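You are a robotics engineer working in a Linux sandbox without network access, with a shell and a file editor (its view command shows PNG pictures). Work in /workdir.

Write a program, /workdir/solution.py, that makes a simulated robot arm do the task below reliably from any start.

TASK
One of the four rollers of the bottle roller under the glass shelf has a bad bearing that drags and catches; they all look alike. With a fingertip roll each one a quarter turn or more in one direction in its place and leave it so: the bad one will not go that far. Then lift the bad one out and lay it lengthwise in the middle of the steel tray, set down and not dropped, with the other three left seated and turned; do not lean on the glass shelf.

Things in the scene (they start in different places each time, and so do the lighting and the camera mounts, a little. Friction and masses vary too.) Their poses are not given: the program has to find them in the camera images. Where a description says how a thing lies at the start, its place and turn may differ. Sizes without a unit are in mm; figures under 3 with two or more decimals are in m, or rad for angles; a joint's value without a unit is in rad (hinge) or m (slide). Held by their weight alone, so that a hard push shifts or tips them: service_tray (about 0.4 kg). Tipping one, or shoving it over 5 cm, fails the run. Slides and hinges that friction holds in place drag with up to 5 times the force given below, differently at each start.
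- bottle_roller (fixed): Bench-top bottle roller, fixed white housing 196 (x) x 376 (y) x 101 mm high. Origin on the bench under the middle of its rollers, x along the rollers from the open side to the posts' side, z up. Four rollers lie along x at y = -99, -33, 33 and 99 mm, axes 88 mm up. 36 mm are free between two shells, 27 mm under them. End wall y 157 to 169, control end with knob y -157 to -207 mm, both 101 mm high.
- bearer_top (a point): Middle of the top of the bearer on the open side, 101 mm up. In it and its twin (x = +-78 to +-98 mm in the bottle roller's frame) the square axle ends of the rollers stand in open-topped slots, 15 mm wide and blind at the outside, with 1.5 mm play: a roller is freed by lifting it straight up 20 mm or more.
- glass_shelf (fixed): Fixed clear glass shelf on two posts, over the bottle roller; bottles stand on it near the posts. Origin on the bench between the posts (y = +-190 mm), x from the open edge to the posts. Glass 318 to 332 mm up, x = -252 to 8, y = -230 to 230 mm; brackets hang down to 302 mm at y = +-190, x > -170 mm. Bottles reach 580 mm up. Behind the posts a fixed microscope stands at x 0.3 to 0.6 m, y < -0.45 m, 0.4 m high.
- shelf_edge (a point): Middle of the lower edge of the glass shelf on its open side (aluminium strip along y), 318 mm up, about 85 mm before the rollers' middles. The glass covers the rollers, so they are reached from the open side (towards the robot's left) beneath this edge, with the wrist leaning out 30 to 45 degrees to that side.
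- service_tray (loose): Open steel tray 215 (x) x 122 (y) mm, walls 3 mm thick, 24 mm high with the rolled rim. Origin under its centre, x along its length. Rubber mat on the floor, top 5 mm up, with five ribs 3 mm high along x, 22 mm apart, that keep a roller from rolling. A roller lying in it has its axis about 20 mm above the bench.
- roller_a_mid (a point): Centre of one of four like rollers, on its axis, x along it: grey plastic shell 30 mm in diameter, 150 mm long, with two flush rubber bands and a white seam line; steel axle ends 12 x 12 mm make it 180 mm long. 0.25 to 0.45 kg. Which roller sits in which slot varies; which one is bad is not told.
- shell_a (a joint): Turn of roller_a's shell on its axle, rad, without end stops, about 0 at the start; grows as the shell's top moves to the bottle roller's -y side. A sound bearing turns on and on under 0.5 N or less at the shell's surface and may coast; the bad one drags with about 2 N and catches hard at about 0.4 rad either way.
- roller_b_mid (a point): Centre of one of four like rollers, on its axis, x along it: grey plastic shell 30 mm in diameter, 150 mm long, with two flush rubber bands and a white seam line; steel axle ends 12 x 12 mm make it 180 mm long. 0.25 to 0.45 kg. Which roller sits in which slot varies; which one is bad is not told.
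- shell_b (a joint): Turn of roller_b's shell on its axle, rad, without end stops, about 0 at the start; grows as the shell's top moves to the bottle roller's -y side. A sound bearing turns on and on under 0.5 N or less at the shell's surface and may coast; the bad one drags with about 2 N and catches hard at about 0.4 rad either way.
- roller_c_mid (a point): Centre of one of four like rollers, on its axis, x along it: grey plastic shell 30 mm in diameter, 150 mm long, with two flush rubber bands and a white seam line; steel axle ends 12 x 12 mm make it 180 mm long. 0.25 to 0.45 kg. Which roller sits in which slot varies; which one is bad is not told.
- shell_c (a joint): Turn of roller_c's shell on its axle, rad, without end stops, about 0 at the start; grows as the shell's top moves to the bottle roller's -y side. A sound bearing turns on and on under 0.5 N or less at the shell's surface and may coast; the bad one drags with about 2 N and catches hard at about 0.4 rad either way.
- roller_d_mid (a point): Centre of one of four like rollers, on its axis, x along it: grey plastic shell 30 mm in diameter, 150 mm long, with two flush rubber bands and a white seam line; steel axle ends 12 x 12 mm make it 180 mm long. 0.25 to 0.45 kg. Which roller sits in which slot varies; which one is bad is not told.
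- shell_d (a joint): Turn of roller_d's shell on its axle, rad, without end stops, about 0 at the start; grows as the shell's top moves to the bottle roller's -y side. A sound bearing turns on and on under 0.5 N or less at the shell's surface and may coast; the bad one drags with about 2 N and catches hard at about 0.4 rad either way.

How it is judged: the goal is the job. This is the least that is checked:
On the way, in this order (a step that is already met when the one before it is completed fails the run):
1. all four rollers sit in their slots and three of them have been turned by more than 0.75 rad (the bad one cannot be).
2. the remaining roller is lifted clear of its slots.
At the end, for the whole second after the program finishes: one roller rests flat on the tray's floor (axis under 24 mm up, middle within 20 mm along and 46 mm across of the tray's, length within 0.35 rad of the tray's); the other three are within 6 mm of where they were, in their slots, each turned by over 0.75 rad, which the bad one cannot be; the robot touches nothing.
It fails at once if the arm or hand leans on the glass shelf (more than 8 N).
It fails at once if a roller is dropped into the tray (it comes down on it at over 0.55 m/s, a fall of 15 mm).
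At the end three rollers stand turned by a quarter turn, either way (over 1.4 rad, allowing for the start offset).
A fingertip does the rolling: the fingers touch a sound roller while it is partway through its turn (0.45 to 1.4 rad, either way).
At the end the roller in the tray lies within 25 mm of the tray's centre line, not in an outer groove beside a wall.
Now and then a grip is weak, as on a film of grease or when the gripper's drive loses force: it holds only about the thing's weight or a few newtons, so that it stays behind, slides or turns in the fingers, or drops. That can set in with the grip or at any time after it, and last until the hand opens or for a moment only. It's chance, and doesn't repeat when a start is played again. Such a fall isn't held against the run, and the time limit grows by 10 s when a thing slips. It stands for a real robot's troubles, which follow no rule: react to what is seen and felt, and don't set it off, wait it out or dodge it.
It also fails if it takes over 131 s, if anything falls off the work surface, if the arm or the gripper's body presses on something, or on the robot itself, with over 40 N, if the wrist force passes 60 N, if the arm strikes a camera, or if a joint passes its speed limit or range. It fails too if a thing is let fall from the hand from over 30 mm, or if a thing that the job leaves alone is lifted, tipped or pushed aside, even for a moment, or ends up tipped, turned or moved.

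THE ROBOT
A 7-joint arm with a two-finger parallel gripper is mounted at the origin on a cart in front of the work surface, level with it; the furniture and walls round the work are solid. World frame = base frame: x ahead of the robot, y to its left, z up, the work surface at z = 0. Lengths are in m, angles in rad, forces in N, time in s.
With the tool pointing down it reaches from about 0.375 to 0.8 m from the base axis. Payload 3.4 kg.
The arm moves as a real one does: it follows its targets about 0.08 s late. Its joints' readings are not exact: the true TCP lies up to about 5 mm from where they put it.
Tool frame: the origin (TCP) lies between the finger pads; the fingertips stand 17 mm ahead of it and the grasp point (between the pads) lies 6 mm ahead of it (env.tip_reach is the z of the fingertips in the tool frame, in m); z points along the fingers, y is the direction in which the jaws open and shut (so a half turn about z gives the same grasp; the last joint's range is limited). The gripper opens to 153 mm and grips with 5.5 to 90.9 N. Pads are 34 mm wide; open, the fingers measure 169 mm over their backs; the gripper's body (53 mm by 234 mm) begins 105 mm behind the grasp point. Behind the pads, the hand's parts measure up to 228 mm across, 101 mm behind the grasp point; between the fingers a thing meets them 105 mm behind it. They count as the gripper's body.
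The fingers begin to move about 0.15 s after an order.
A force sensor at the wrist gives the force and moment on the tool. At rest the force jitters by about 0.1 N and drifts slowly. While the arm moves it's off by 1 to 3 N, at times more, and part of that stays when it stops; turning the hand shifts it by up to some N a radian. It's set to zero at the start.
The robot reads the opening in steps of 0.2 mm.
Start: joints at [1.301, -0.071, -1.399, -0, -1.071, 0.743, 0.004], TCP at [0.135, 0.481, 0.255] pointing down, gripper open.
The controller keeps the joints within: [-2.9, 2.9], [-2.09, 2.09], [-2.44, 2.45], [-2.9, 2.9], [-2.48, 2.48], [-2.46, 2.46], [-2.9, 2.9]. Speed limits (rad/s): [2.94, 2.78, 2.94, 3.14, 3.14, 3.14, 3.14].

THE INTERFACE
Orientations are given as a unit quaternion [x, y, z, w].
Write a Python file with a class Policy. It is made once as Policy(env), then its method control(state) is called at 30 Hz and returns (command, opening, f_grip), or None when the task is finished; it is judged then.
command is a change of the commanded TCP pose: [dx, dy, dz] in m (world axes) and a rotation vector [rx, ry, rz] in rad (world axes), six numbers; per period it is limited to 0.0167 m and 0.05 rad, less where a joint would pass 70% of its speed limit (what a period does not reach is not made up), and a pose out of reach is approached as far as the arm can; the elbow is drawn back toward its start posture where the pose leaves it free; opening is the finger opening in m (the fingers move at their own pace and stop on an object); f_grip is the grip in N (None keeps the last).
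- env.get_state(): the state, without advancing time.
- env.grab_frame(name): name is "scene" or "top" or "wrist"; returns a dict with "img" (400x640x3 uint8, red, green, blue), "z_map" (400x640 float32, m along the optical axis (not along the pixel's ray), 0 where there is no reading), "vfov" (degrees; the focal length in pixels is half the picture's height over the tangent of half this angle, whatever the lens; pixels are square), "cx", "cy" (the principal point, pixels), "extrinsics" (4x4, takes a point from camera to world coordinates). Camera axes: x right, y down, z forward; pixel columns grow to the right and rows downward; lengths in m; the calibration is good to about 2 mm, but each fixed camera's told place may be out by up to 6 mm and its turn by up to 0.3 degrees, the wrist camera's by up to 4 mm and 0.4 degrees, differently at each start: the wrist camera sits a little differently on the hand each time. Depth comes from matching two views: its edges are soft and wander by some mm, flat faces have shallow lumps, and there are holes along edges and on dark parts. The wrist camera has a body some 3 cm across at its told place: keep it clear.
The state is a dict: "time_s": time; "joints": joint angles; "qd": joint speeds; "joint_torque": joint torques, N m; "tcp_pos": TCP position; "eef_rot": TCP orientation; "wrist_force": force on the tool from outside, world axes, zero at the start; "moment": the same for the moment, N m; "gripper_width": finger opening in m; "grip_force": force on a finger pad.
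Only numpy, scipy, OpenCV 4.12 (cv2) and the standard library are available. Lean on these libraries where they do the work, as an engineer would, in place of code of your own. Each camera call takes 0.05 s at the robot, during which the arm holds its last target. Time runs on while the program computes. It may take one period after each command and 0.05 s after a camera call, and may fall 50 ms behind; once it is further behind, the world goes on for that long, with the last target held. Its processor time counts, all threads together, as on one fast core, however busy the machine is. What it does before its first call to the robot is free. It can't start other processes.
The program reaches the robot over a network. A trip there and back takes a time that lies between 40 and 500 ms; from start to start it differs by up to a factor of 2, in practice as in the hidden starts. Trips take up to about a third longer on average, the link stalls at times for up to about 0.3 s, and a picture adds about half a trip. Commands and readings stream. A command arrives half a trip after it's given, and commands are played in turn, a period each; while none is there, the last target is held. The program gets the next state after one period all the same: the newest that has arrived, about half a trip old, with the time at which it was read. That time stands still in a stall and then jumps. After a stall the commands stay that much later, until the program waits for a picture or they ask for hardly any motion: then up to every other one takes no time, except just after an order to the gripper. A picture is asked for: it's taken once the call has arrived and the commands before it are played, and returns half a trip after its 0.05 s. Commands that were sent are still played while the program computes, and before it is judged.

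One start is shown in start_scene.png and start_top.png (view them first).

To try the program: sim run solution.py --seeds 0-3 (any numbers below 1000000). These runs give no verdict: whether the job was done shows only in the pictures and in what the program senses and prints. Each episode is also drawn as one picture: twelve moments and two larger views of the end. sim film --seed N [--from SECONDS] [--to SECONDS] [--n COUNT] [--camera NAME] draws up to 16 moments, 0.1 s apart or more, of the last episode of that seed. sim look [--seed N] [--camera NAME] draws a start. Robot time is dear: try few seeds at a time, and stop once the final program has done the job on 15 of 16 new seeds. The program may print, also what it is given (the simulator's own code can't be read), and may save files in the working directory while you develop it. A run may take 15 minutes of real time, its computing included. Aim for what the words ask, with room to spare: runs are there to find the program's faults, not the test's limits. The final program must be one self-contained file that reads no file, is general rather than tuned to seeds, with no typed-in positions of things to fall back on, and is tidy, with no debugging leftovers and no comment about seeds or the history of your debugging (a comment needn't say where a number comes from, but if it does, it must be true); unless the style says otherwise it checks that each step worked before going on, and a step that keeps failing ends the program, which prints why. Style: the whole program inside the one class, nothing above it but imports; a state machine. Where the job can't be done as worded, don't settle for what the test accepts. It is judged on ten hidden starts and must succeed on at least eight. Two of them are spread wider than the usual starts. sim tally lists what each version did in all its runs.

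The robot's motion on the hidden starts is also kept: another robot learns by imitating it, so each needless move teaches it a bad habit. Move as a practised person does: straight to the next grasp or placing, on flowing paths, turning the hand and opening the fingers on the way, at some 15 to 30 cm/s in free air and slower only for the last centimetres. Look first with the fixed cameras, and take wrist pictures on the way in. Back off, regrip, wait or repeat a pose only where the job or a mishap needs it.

View /workdir/start_scene.png

View /workdir/start_top.png

```bash
cd /workdir; ls -la; sim --help; sim run --help; sim film --help; sim look --help; nproc; python3 -c "import scipy, numpy, cv2; print(scipy.__version__, numpy.__version__)"; python3 -c "import matplotlib"
```

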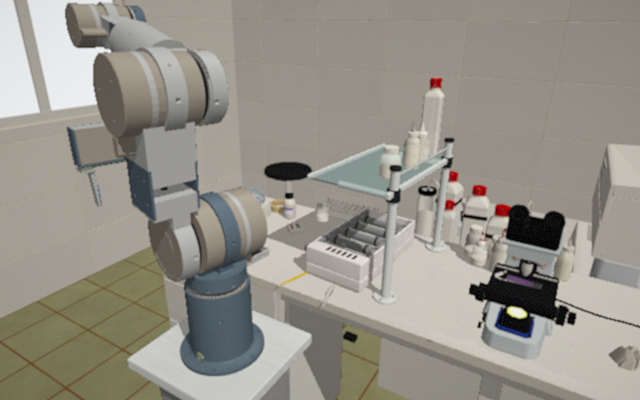

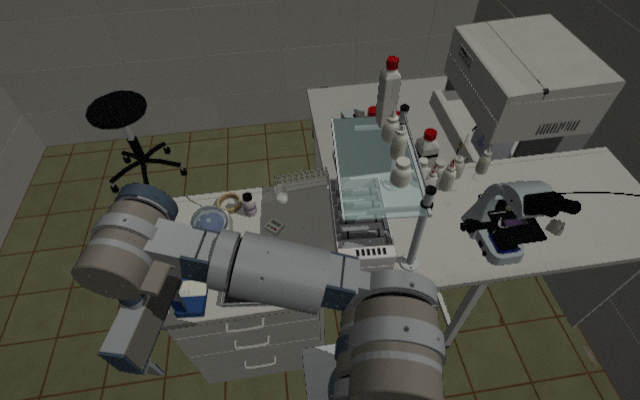

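```text
total 768
drwxr-xr-x  3 agent agent   4096 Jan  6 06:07 .
drwxr-xr-x 23 root  root    4096 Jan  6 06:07 ..
drwxr-xr-x  2 agent agent   4096 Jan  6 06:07 pics
-rw-r--r--  1 agent agent 368935 Jan  1  1970 start_scene.png
-rw-r--r--  1 agent agent 400527 Jan  1  1970 start_top.png
usage: sim [-h] {run,look,film,tally} ...

positional arguments:
  {run,look,film,tally}

options:
  -h, --help            show this help message and exit
usage: sim run [-h] [--seeds SEEDS] [--film] program

positional arguments:
  program

options:
  -h, --help     show this help message and exit
  --seeds SEEDS
  --film
usage: sim film [-h] [--seed SEED] [--from START] [--to STOP] [--n N]
                [--camera CAMERA]

options:
  -h, --help       show this help message and exit
  --seed SEED
  --from START
  --to STOP
  --n N
  --camera CAMERA
usage: sim look [-h] [--seed SEED] [--camera CAMERA]

options:
  -h, --help       show this help message and exit
  --seed SEED
  --camera CAMERA
4
1.16.1 2.3.5
Traceback (most recent call last):
  File "<string>", line 1, in <module>
    import matplotlib
ModuleNotFoundError: No module named 'matplotlib'
```

```bash
cd /workdir; mkdir -p d; cat > probe.py <<'E'
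import numpy as np, pickle, time
class Policy:
    def __init__(s, env):
        s.env=env; s.n=0
        print([a for a in dir(env) if not a.startswith('_')], env.tip_reach)
    def control(s, st):
        if s.n==0:
            print(st)
            fr={}
            for c in ('scene','top','wrist'):
                fr[c]=s.env.grab_frame(c); print(c,{k:v for k,v in fr[c].items() if k not in('img','z_map')}, s.env.get_state()['time_s'])
            pickle.dump((st,fr),open('d/p_%d.pkl'%(time.time()*1000),'wb'))
        s.n+=1
        if s.n>2: return None
        return np.zeros(6),0.1,None
E
sim run probe.py --seeds 0-5; ls d pics
```

```text
seed 0: ran (3.21 s)
  peaks (forces smoothed over 0.04 s; joint_speed as a share of its limit): {'wrist_N': 0.04, 'joint_speed': 0.0}
  printed:
    ['IKError', 'get_state', 'grab_frame', 'tip_reach'] 0.017
    {'time_s': 0.0, 'joints': array([ 1.30066937e+00, -7.04931168e-02, -1.39855832e+00,  8.98571862e-05,
           -1.07124221e+00,  7.42701792e-01,  3.75788314e-03]), 'qd': array([-3.09448965e-03, -1.24447264e-03, -2.29636186e-03,  3.76331328e-05,
            1.40946799e-03,  4.88970199e-03,  5.82170759e-04]), 'joint_torque': array([-1.45178290e-02, -3.75576904e+01,  4.33316741e+01, -1.37245761e+00,
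            3.25663879e+00,  2.24699511e-02,  1.46549091e-02]), 'tcp_pos': array([0.13516021, 0.48131648, 0.25533265]), 'eef_rot': array([-6.03964928e-01,  7.97010866e-01, -9.17528847e-05, -1.91992262e-04]), 'wrist_force': array([0., 0., 0.]), 'moment': array([-0.0014829 , -0.0009592 , -0.00223052]), 'grip_force': 0.0, 'gripper_width': 0.15285200000000002}
    scene {'vfov': 49.94853029278091, 'cx': 321.14471254973836, 'cy': 200.04836898483185, 'extrinsics': array([[ 0.49281688, -0.32803376,  0.80593137, -0.58070354],
           [-0.86959693, -0.15316514,  0.46940561, -0.62923901],
           [-0.03054029, -0.93216645, -0.36073952,  0.68614513],
           [ 0.        ,  0.        ,  0.        ,  1.        ]])} 0.375
    top {'vfov': 53.63755489287758, 'cx': 324.65884855405244, 'cy': 202.10915850382924, 'extrinsics': array([[-0.12014442, -0.77643458,  0.61863936, -0.26850317],
           [-0.9927488 ,  0.09152166, -0.07793336,  0.14442693],
           [ 0.00389125, -0.62351674, -0.78180032,  1.22401468],
           [ 0.        ,  0.        ,  0.        ,  1.        ]])} 0.9583
    wrist {'vfov': 49.12974427255083, 'cx': 319.0811400609531, 'cy': 197.84786869748288, 'extrinsics': array([[ 9.62712435e-01, -2.64891631e-01, -5.49289694e-02,
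             1.32592214e-01],
           [-2.70526808e-01, -9.42747060e-01, -1.95046731e-01,
             5.49172440e-01],
           [-1.17877685e-04,  2.02633672e-01, -9.79254605e-01,
             4.44428241e-01],
           [ 0.00000000e+00,  0.00000000e+00,  0.00000000e+00,
             1.00000000e+00]])} 1.4833
seed 1: ran (3.25 s)
  peaks (forces smoothed over 0.04 s; joint_speed as a share of its limit): {'wrist_N': 0.04, 'joint_speed': 0.0}
  printed:
    ['IKError', 'get_state', 'grab_frame', 'tip_reach'] 0.017
    {'time_s': 0.0, 'joints': array([ 1.30070652e+00, -7.04590736e-02, -1.39861012e+00,  5.28816086e-05,
           -1.07123171e+00,  7.42800047e-01,  3.68445982e-03]), 'qd': array([-2.64216966e-03, -9.57418239e-05,  3.60503086e-03,  2.71353599e-03,
            1.79774251e-03,  2.54180813e-03,  1.46834806e-03]), 'joint_torque': array([-1.23838411e-02, -3.75418115e+01,  4.33393076e+01, -1.35355556e+00,
            3.27078351e+00,  2.85685600e-02,  1.44062882e-02]), 'tcp_pos': array([0.13514553, 0.48126792, 0.25529   ]), 'eef_rot': array([-6.04005432e-01,  7.96980144e-01, -1.58695810e-04, -2.50090923e-04]), 'wrist_force': array([0., 0., 0.]), 'moment': array([ 0.0022011 , -0.00503602,  0.00148996]), 'grip_force': 0.0, 'gripper_width': 0.15285200000000002}
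    scene {'vfov': 49.94853029278091, 'cx': 321.14471254973836, 'cy': 200.04836898483185, 'extrinsics': array([[ 0.50205522, -0.31286516,  0.80626047, -0.56453244],
           [-0.86482531, -0.17708305,  0.46980717, -0.61085417],
           [-0.00421124, -0.9331436 , -0.35947918,  0.68881427],
           [ 0.        ,  0.        ,  0.        ,  1.        ]])} 0.375
    top {'vfov': 53.63755489287758, 'cx': 324.65884855405244, 'cy': 202.10915850382924, 'extrinsics': array([[-0.15569779, -0.78311923,  0.60206517, -0.26872694],
           [-0.98769109,  0.13266614, -0.08286133,  0.13373633],
           [-0.01498336, -0.60755573, -0.79413571,  1.21953092],
           [ 0.        ,  0.        ,  0.        ,  1.        ]])} 0.9417
    wrist {'vfov': 49.12974427255083, 'cx': 319.0811400609531, 'cy': 197.84786869748288, 'extrinsics': array([[ 9.62712304e-01, -2.64892090e-01, -5.49290541e-02,
             1.32588078e-01],
           [-2.70527275e-01, -9.42746894e-01, -1.95046887e-01,
             5.49174145e-01],
           [-1.17817550e-04,  2.02633845e-01, -9.79254569e-01,
             4.44425237e-01],
           [ 0.00000000e+00,  0.00000000e+00,  0.00000000e+00,
             1.00000000e+00]])} 1.5417
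seed 2: ran (2.86 s)
  peaks (forces smoothed over 0.04 s; joint_speed as a share of its limit): {'wrist_N': 0.04, 'joint_speed': 0.0}
  printed:
    ['IKError', 'get_state', 'grab_frame', 'tip_reach'] 0.017
    {'time_s': 0.0, 'joints': array([ 1.30075652e+00, -7.04578021e-02, -1.39858623e+00,  8.63931455e-05,
           -1.07127213e+00,  7.42829849e-01,  3.70921593e-03]), 'qd': array([ 0.00192688,  0.0011384 ,  0.00211903, -0.00221739,  0.0014159 ,
            0.00096353,  0.0005122 ]), 'joint_torque': array([-1.48042904e-02, -3.75563866e+01,  4.33155754e+01, -1.37263081e+00,
            3.26098899e+00,  2.35476292e-02, -2.52062856e-03]), 'tcp_pos': array([0.13510073, 0.48125879, 0.25529772]), 'eef_rot': array([-6.04018701e-01,  7.96970078e-01, -1.60224946e-04, -2.78869429e-04]), 'wrist_force': array([0., 0., 0.]), 'moment': array([ 0.00055434,  0.00289203, -0.00157511]), 'grip_force': 0.0, 'gripper_width': 0.15285200000000002}
    scene {'vfov': 49.94853029278091, 'cx': 321.14471254973836, 'cy': 200.04836898483185, 'extrinsics': array([[ 0.50248225, -0.31442643,  0.80538663, -0.5853685 ],
           [-0.86458421, -0.18532015,  0.46706594, -0.62953898],
           [ 0.00239649, -0.9310169 , -0.36496821,  0.6947373 ],
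           [ 0.        ,  0.        ,  0.        ,  1.        ]])} 0.3167
    top {'vfov': 53.63755489287758, 'cx': 324.65884855405244, 'cy': 202.10915850382924, 'extrinsics': array([[-0.14168888, -0.78013212,  0.60935879, -0.28245501],
           [-0.98971601,  0.12386543, -0.0715512 ,  0.12621177],
           [-0.0196591 , -0.61323016, -0.7896596 ,  1.2483999 ],
           [ 0.        ,  0.        ,  0.        ,  1.        ]])} 0.75
    wrist {'vfov': 49.12974427255083, 'cx': 319.0811400609531, 'cy': 197.84786869748288, 'extrinsics': array([[ 9.62712399e-01, -2.64891806e-01, -5.49287502e-02,
             1.32587687e-01],
           [-2.70526935e-01, -9.42746957e-01, -1.95047049e-01,
             5.49175527e-01],
           [-1.17546929e-04,  2.02633919e-01, -9.79254554e-01,
             4.44423816e-01],
           [ 0.00000000e+00,  0.00000000e+00,  0.00000000e+00,
             1.00000000e+00]])} 1.2083
seed 3: ran (3.1 s)
  peaks (forces smoothed over 0.04 s; joint_speed as a share of its limit): {'wrist_N': 0.04, 'joint_speed': 0.0}
  printed:
    ['IKError', 'get_state', 'grab_frame', 'tip_reach'] 0.017
    {'time_s': 0.0, 'joints': array([ 1.30072049e+00, -7.04644860e-02, -1.39862333e+00,  8.21716733e-05,
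           -1.07118172e+00,  7.42780474e-01,  3.72092936e-03]), 'qd': array([ 3.12286875e-04,  1.74887187e-03, -3.45067056e-04, -1.49719962e-03,
           -8.26815049e-05, -1.68813986e-03,  1.08825488e-04]), 'joint_torque': array([ 1.31692901e-03, -3.75496057e+01,  4.33238656e+01, -1.38713225e+00,
            3.26057617e+00,  3.27641395e-02,  1.77202819e-02]), 'tcp_pos': array([0.13513241, 0.4812983 , 0.25529018]), 'eef_rot': array([-6.03999279e-01,  7.96984818e-01, -1.28658775e-04, -2.34169338e-04]), 'wrist_force': array([0., 0., 0.]), 'moment': array([-0.00146493, -0.00203652, -0.00311419]), 'grip_force': 0.0, 'gripper_width': 0.15285200000000002}
    scene {'vfov': 49.94853029278091, 'cx': 321.14471254973836, 'cy': 200.04836898483185, 'extrinsics': array([[ 0.522352  , -0.29471526,  0.80018204, -0.57581552],
           [-0.85235555, -0.20825712,  0.47970719, -0.61786285],
           [ 0.02526658, -0.93261562, -0.35998571,  0.6990013 ],
           [ 0.        ,  0.        ,  0.        ,  1.        ]])} 0.3667
    top {'vfov': 53.63755489287758, 'cx': 324.65884855405244, 'cy': 202.10915850382924, 'extrinsics': array([[-0.12157619, -0.78647736,  0.60553496, -0.2672047 ],
           [-0.99257206,  0.09907441, -0.07060426,  0.12578564],
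           [-0.00446437, -0.60962088, -0.79268055,  1.2433168 ],
           [ 0.        ,  0.        ,  0.        ,  1.        ]])} 0.8583
    wrist {'vfov': 49.12974427255083, 'cx': 319.0811400609531, 'cy': 197.84786869748288, 'extrinsics': array([[ 9.62712356e-01, -2.64891879e-01, -5.49291548e-02,
             1.32591551e-01],
           [-2.70527089e-01, -9.42746927e-01, -1.95046982e-01,
             5.49174500e-01],
           [-1.17930255e-04,  2.02633964e-01, -9.79254544e-01,
             4.44426070e-01],
           [ 0.00000000e+00,  0.00000000e+00,  0.00000000e+00,
             1.00000000e+00]])} 1.425
seed 4: ran (2.84 s)
  peaks (forces smoothed over 0.04 s; joint_speed as a share of its limit): {'wrist_N': 0.04, 'joint_speed': 0.0}
  printed:
    ['IKError', 'get_state', 'grab_frame', 'tip_reach'] 0.017
    {'time_s': 0.0, 'joints': array([ 1.30071527e+00, -7.04575097e-02, -1.39859672e+00,  1.11957351e-04,
           -1.07122396e+00,  7.42777942e-01,  3.64031875e-03]), 'qd': array([-0.00089564, -0.00133702, -0.0011547 ,  0.00076714,  0.00110364,
           -0.0004257 ,  0.00010081]), 'joint_torque': array([-9.10587247e-03, -3.75692374e+01,  4.33180629e+01, -1.36971880e+00,
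            3.25335266e+00,  4.44518740e-02, -6.36728936e-03]), 'tcp_pos': array([0.13511891, 0.48129225, 0.25529633]), 'eef_rot': array([-6.04032176e-01,  7.96959881e-01, -1.23253243e-04, -2.50926876e-04]), 'wrist_force': array([0., 0., 0.]), 'moment': array([ 0.00578435, -0.00415456,  0.00621173]), 'grip_force': 0.0, 'gripper_width': 0.15285200000000002}
    scene {'vfov': 49.94853029278091, 'cx': 321.14471254973836, 'cy': 200.04836898483185, 'extrinsics': array([[ 0.49816353, -0.32856859,  0.80241871, -0.56932736],
           [-0.86707063, -0.19373163,  0.4589734 , -0.6070532 ],
           [ 0.00464964, -0.9243975 , -0.3814022 ,  0.71046921],
           [ 0.        ,  0.        ,  0.        ,  1.        ]])} 0.325
    top {'vfov': 53.63755489287758, 'cx': 324.65884855405244, 'cy': 202.10915850382924, 'extrinsics': array([[-0.1582839 , -0.77004354,  0.61804462, -0.26653686],
           [-0.98724019,  0.13445733, -0.08531138,  0.13194306],
           [-0.01740715, -0.62366191, -0.78150036,  1.21612866],
           [ 0.        ,  0.        ,  0.        ,  1.        ]])} 0.7167
    wrist {'vfov': 49.12974427255083, 'cx': 319.0811400609531, 'cy': 197.84786869748288, 'extrinsics': array([[ 9.62712294e-01, -2.64892157e-01, -5.49288961e-02,
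             1.32586045e-01],
           [-2.70527308e-01, -9.42746899e-01, -1.95046816e-01,
             5.49173877e-01],
           [-1.17674751e-04,  2.02633734e-01, -9.79254592e-01,
             4.44424730e-01],
           [ 0.00000000e+00,  0.00000000e+00,  0.00000000e+00,
             1.00000000e+00]])} 1.1833
seed 5: ran (2.98 s)
  peaks (forces smoothed over 0.04 s; joint_speed as a share of its limit): {'wrist_N': 0.04, 'joint_speed': 0.0}
  printed:
    ['IKError', 'get_state', 'grab_frame', 'tip_reach'] 0.017
    {'time_s': 0.0, 'joints': array([ 1.30072329e+00, -7.04968980e-02, -1.39860638e+00,  2.55234626e-05,
           -1.07121691e+00,  7.42731267e-01,  3.62906782e-03]), 'qd': array([-1.51847330e-03, -2.70531463e-03,  1.20596016e-03, -1.05857817e-05,
            1.28075038e-03, -3.70729692e-03, -1.69257605e-03]), 'joint_torque': array([-2.48282431e-03, -3.75730941e+01,  4.33326161e+01, -1.39444122e+00,
            3.25048727e+00,  1.96041309e-02,  2.11348468e-02]), 'tcp_pos': array([0.13515914, 0.48130034, 0.2553125 ]), 'eef_rot': array([-6.04031575e-01,  7.96960352e-01, -1.31264458e-04, -1.92302007e-04]), 'wrist_force': array([0., 0., 0.]), 'moment': array([-0.00048884,  0.00130848,  0.00209751]), 'grip_force': 0.0, 'gripper_width': 0.15285200000000002}
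    scene {'vfov': 49.94853029278091, 'cx': 321.14471254973836, 'cy': 200.04836898483185, 'extrinsics': array([[ 0.49247899, -0.30502901,  0.8151207 , -0.57380079],
           [-0.87023539, -0.15919562,  0.46620502, -0.60157923],
           [-0.01244241, -0.93894305, -0.34384754,  0.68741211],
           [ 0.        ,  0.        ,  0.        ,  1.        ]])} 0.4667
    top {'vfov': 53.63755489287758, 'cx': 324.65884855405244, 'cy': 202.10915850382924, 'extrinsics': array([[-0.13936792, -0.77175498,  0.62046018, -0.29211774],
           [-0.99018824,  0.11505974, -0.0793001 ,  0.13212759],
           [-0.01018974, -0.62542426, -0.78021834,  1.24613686],
           [ 0.        ,  0.        ,  0.        ,  1.        ]])} 0.9
    wrist {'vfov': 49.12974427255083, 'cx': 319.0811400609531, 'cy': 197.84786869748288, 'extrinsics': array([[ 9.62712288e-01, -2.64892194e-01, -5.49288230e-02,
             1.32590883e-01],
           [-2.70527330e-01, -9.42746881e-01, -1.95046874e-01,
             5.49174636e-01],
           [-1.17582143e-04,  2.02633770e-01, -9.79254585e-01,
             4.44425710e-01],
           [ 0.00000000e+00,  0.00000000e+00,  0.00000000e+00,
             1.00000000e+00]])} 1.3583
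seed 0 drawn, picture: /workdir/pics/film_6_0.png
seed 1 drawn, picture: /workdir/pics/film_6_1.png
seed 2 drawn, picture: /workdir/pics/film_6_2.png
seed 3 drawn, picture: /workdir/pics/film_6_3.png
seed 4 drawn, picture: /workdir/pics/film_6_4.png
seed 5 drawn, picture: /workdir/pics/film_6_5.png
6 run
d:
p_1799215683819.pkl
p_1799215684091.pkl
p_1799215684133.pkl
p_1799215684161.pkl
p_1799215700610.pkl
p_1799215700792.pkl

pics:
film_6_0.png
film_6_1.png
film_6_2.png
film_6_3.png
film_6_4.png
film_6_5.png
```

```bash
cd /workdir; cat > viz.py <<'E'
import numpy as np, cv2, pickle, glob
def cloud(f):
    z=f['z_map']; h,w=z.shape; fo=h/2/np.tan(np.radians(f['vfov'])/2)
    u,v=np.meshgrid(np.arange(w),np.arange(h))
    P=np.stack([(u-f['cx'])/fo*z,(v-f['cy'])/fo*z,z],-1)
    E=f['extrinsics']; return P@E[:3,:3].T+E[:3,3], z>0
def ortho(f,x0=0.0,x1=0.9,y0=-0.4,y1=0.7,res=0.002,zmin=-0.02,zmax=0.14,r=1):
    P,ok=cloud(f); ok&=(P[...,2]>zmin)&(P[...,2]<zmax)
    p=P[ok]; c=f['img'][ok][:,::-1]; o=np.argsort(p[:,2]); p=p[o]; c=c[o]
    H,W=int((x1-x0)/res),int((y1-y0)/res)
    a=np.zeros((H,W,3),np.uint8); b=a.copy()
    hc=cv2.applyColorMap(((p[:,2]-zmin)/(zmax-zmin)*255).astype(np.uint8)[:,None],cv2.COLORMAP_TURBO)[:,0]
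    for di in range(r+1):
      for dj in range(r+1):
        i=((x1-p[:,0])/res).astype(int)+di; j=((y1-p[:,1])/res).astype(int)+dj
        m=(i>=0)&(i<H)&(j>=0)&(j<W); a[i[m],j[m]]=c[m]; b[i[m],j[m]]=hc[m]
    return np.hstack([a,b])
E
python3 -c "
from viz import *
fs=sorted(glob.glob('d/p_*'))
L=[pickle.load(open(f,'rb'))[1] for f in fs]
cv2.imwrite('a.png',np.vstack([np.hstack([l[c]['img'][...,::-1] for c in ('scene','top','wrist')]) for l in L[:4]]))
cv2.imwrite('b.png',np.vstack([ortho(L[0][c]) for c in ('scene','top','wrist')]))
"
```

View /workdir/a.png

View /workdir/b.png

View /workdir/pics/film_6_0.png

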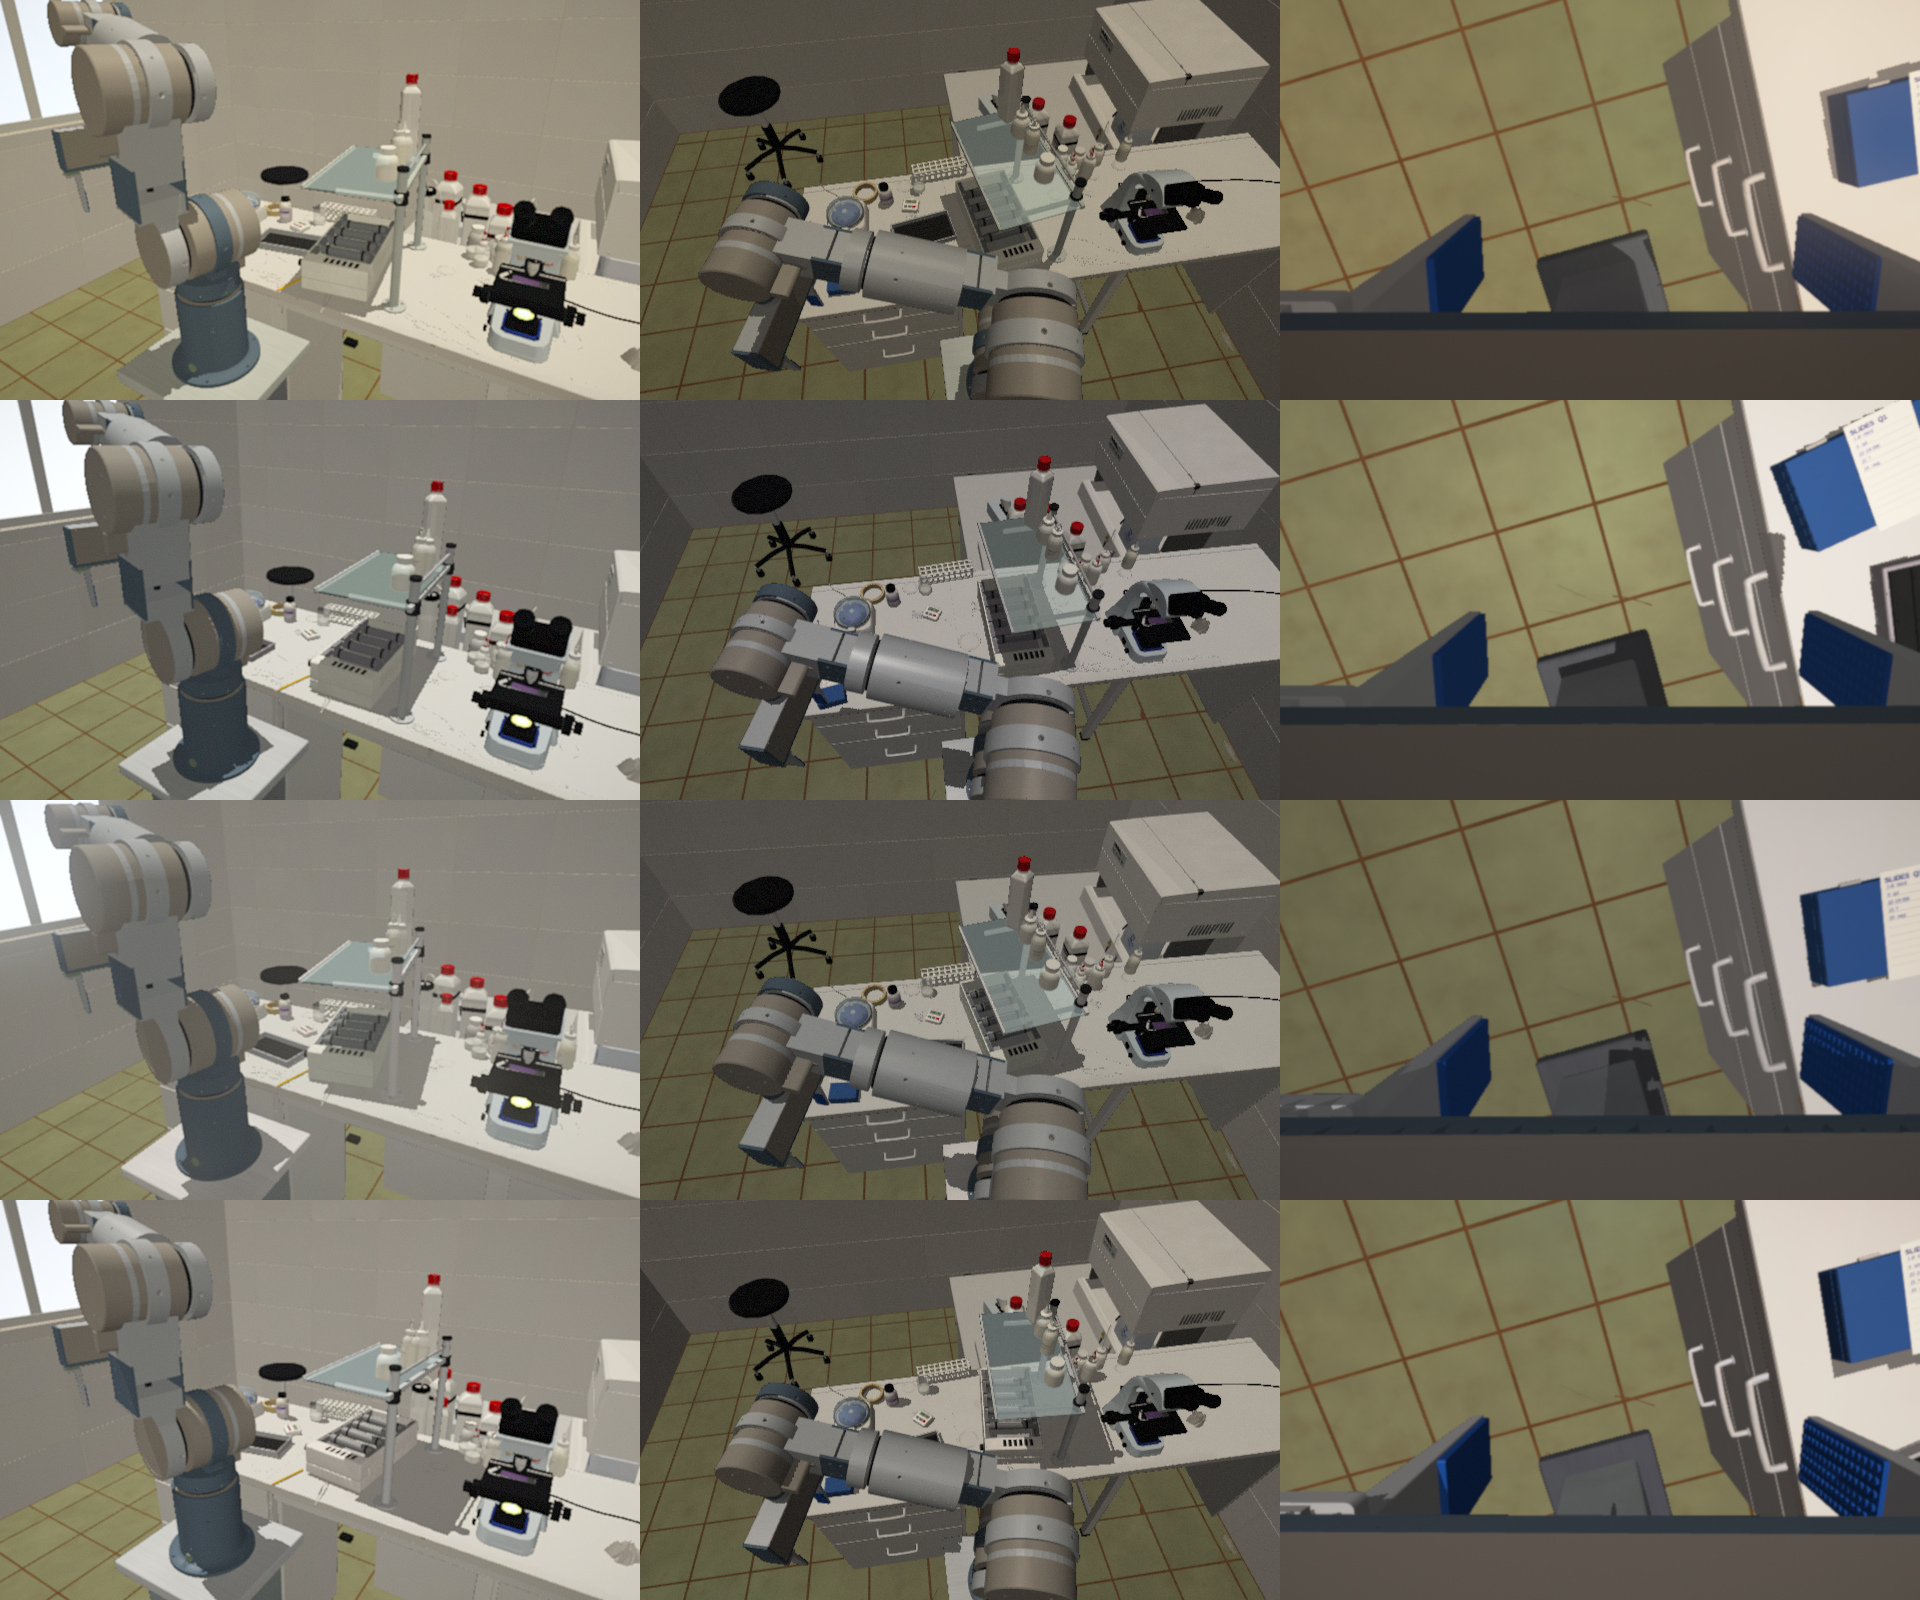

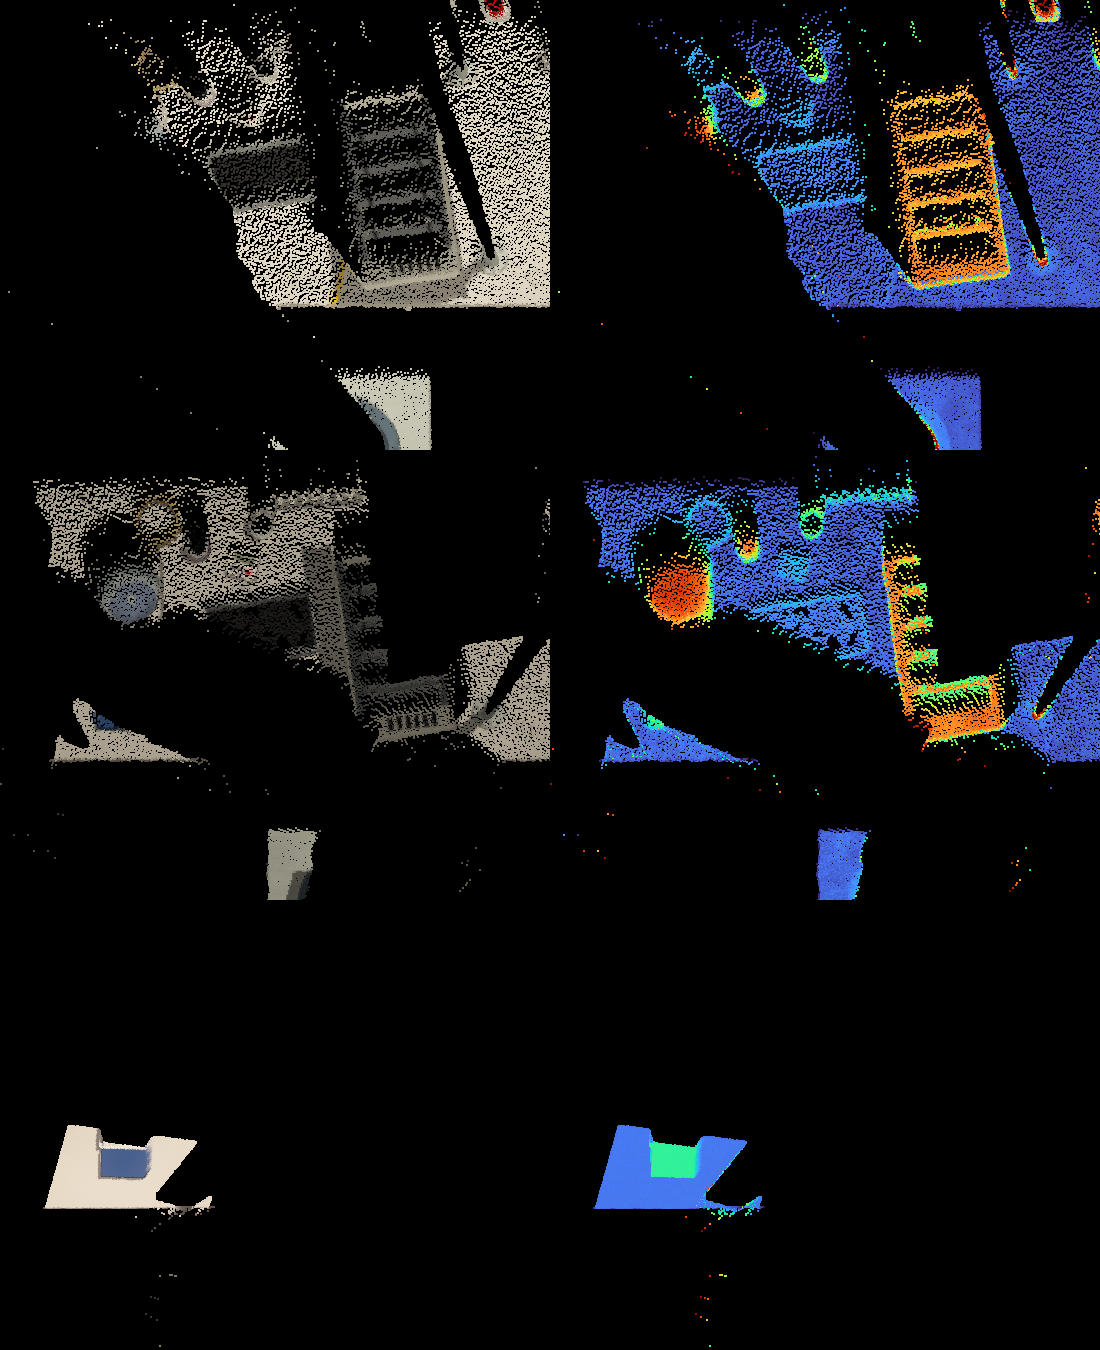

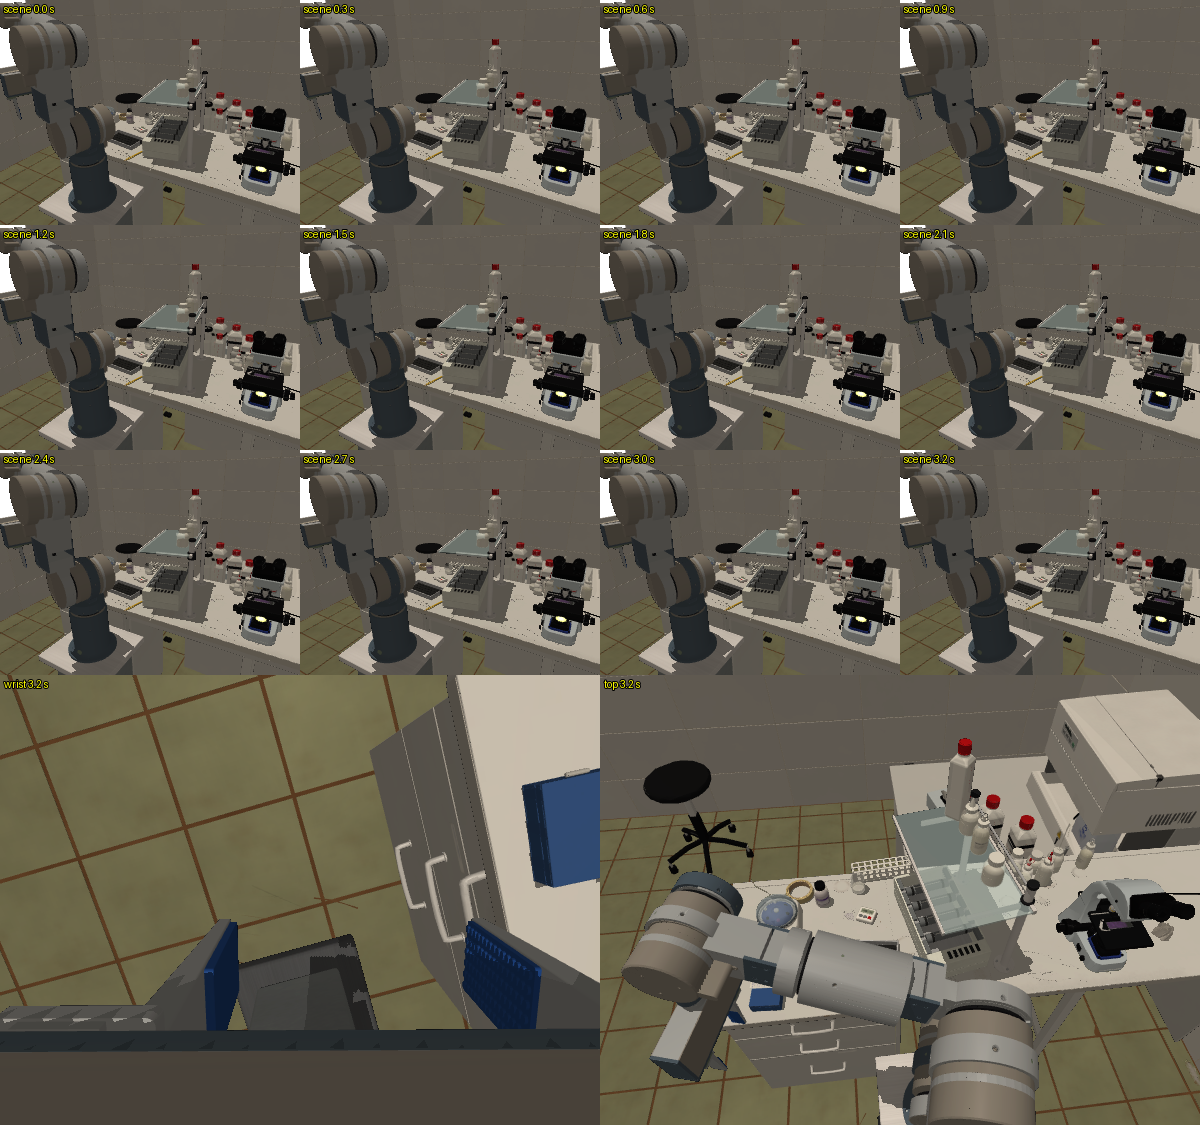

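```bash
cd /workdir; cat > per.py <<'E'
import numpy as np, cv2
from scipy.optimize import least_squares
from viz import cloud
YS=np.array([-.099,-.033,.033,.099])
def local(p,pose):
    c,s=np.cos(pose[3]),np.sin(pose[3]); d=p-pose[:3]
    return np.stack([c*d[:,0]+s*d[:,1],-s*d[:,0]+c*d[:,1],d[:,2]],1)
def box(p,lo,hi):
    lo=np.array(lo);hi=np.array(hi);q=np.abs(p-(lo+hi)/2)-(hi-lo)/2
    return np.linalg.norm(np.maximum(q,0),axis=1)+np.minimum(q.max(1),0)
def sdf(p):
    dy=np.abs(np.abs(np.abs(p[:,1])-.066)-.033)
    sh=np.maximum(np.hypot(dy,p[:,2]-.088)-.015,np.abs(p[:,0])-.075)
    inner=np.maximum(np.abs(p[:,0])-.078,np.maximum(np.abs(p[:,1])-.157,.046-p[:,2]))
    return np.minimum(sh,np.maximum(box(p,[-.098,-.207,-.1],[.098,.169,.101]),-inner))
def coarse(P):
    p=P[(P[:,2]>.085)&(P[:,2]<.115)]
    res=.005; lo=np.array([.1,-.6]); n=200
    g=np.histogram2d(p[:,0],p[:,1],n,[[lo[0],lo[0]+n*res],[lo[1],lo[1]+n*res]])[0]
    g=cv2.dilate((g>0).astype(np.float32),np.ones((2,2)))
    k=np.arange(-52,53)*res; K=np.stack([*np.meshgrid(k,k,indexing='ij'),np.full((105,105),.1)],-1).reshape(-1,3)
    best=(-1e9,)
    for yaw in -np.pi/2+np.arange(-.7,.71,.07):
        q=local(K,np.array([0,0,0,yaw])); o=box(q,[-.098,-.207,-1],[.098,.169,1])
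        t=np.where(o<0,np.where(sdf(q)<.004,1,.2),np.where(o<.03,-1,0)).reshape(105,105).astype(np.float32)
        sc=cv2.filter2D(g,-1,t,borderType=cv2.BORDER_CONSTANT); i=np.unravel_index(sc.argmax(),sc.shape)
        if sc[i]>best[0]: best=(sc[i],np.array([*(lo+np.array(i)*res),0,yaw]))
    return best
def refine(P,pose,sc=.003,band=.02):
    q=local(P,pose); p=P[(np.abs(sdf(q))<band)&(q[:,2]>.03)]; p=p[::max(1,len(p)//2500)]
    r=least_squares(lambda v:sdf(local(p,v)),pose,loss='cauchy',f_scale=sc,x_scale=[1,1,1,8],max_nfev=25)
    return r.x,np.mean(np.abs(r.fun)<.004),len(p)
if __name__=='__main__':
    import glob,pickle,time
    from viz import ortho
    ims=[]
    for f in sorted(glob.glob('d/p_*')):
        fr=pickle.load(open(f,'rb'))[1]; t=time.time()
        P,ok=cloud(fr['scene']); P=P[ok]; s,p=coarse(P); r=refine(P,p); print(s,p.round(3),r[0].round(4),r[1:],time.time()-t)
        im=ortho(fr['scene'],0.2,.85,-.35,.65)[:,500:].copy(); im2=ortho(fr['top'],0.2,.85,-.35,.65)[:,500:]
        im=np.where(im.any(-1,keepdims=True),im,im2)
        v=r[0]; c,s=np.cos(v[3]),np.sin(v[3])
        def px(x,y): return (int((.65-(v[1]+s*x+c*y))/.002),int((.85-(v[0]+c*x-s*y))/.002))
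        cv2.polylines(im,[np.array([px(-.098,-.207),px(.098,-.207),px(.098,.169),px(-.098,.169)])],True,(255,255,255))
        for y in YS: cv2.line(im,px(-.075,y),px(.075,y),(255,0,255))
        ims.append(im)
    cv2.imwrite('a.png',np.vstack([np.hstack(ims[:3]),np.hstack(ims[3:6])]))
E
python3 per.py
```

View /workdir/a.png

```text
1637.2 [ 0.54  -0.095  0.    -1.431] [ 0.5456 -0.0896 -0.0035 -1.4291] (np.float64(0.8416099319183019), 4994) 0.3816359043121338
1623.6 [ 0.54  -0.13   0.    -1.501] [ 0.5444 -0.1327 -0.0043 -1.5557] (np.float64(0.867113004666261), 4929) 0.3951725959777832
1633.6 [ 0.56  -0.09   0.    -1.361] [ 0.5694 -0.0898  0.002  -1.3815] (np.float64(0.8179453836150845), 4614) 0.3537478446960449
1459.2 [ 0.57  -0.135  0.    -1.711] [ 5.7710e-01 -1.3310e-01 -1.4000e-03 -1.6879e+00] (np.float64(0.8410143329658214), 4535) 0.39994072914123535
1502.6 [ 0.565 -0.105  0.    -1.571] [ 0.5683 -0.1082 -0.0039 -1.5884] (np.float64(0.8458540809699069), 4619) 0.3398308753967285
1446.0 [ 0.58  -0.12   0.    -1.641] [ 5.8810e-01 -1.2020e-01  3.0000e-04 -1.6758e+00] (np.float64(0.8378261807202932), 4637) 0.4859335422515869
```

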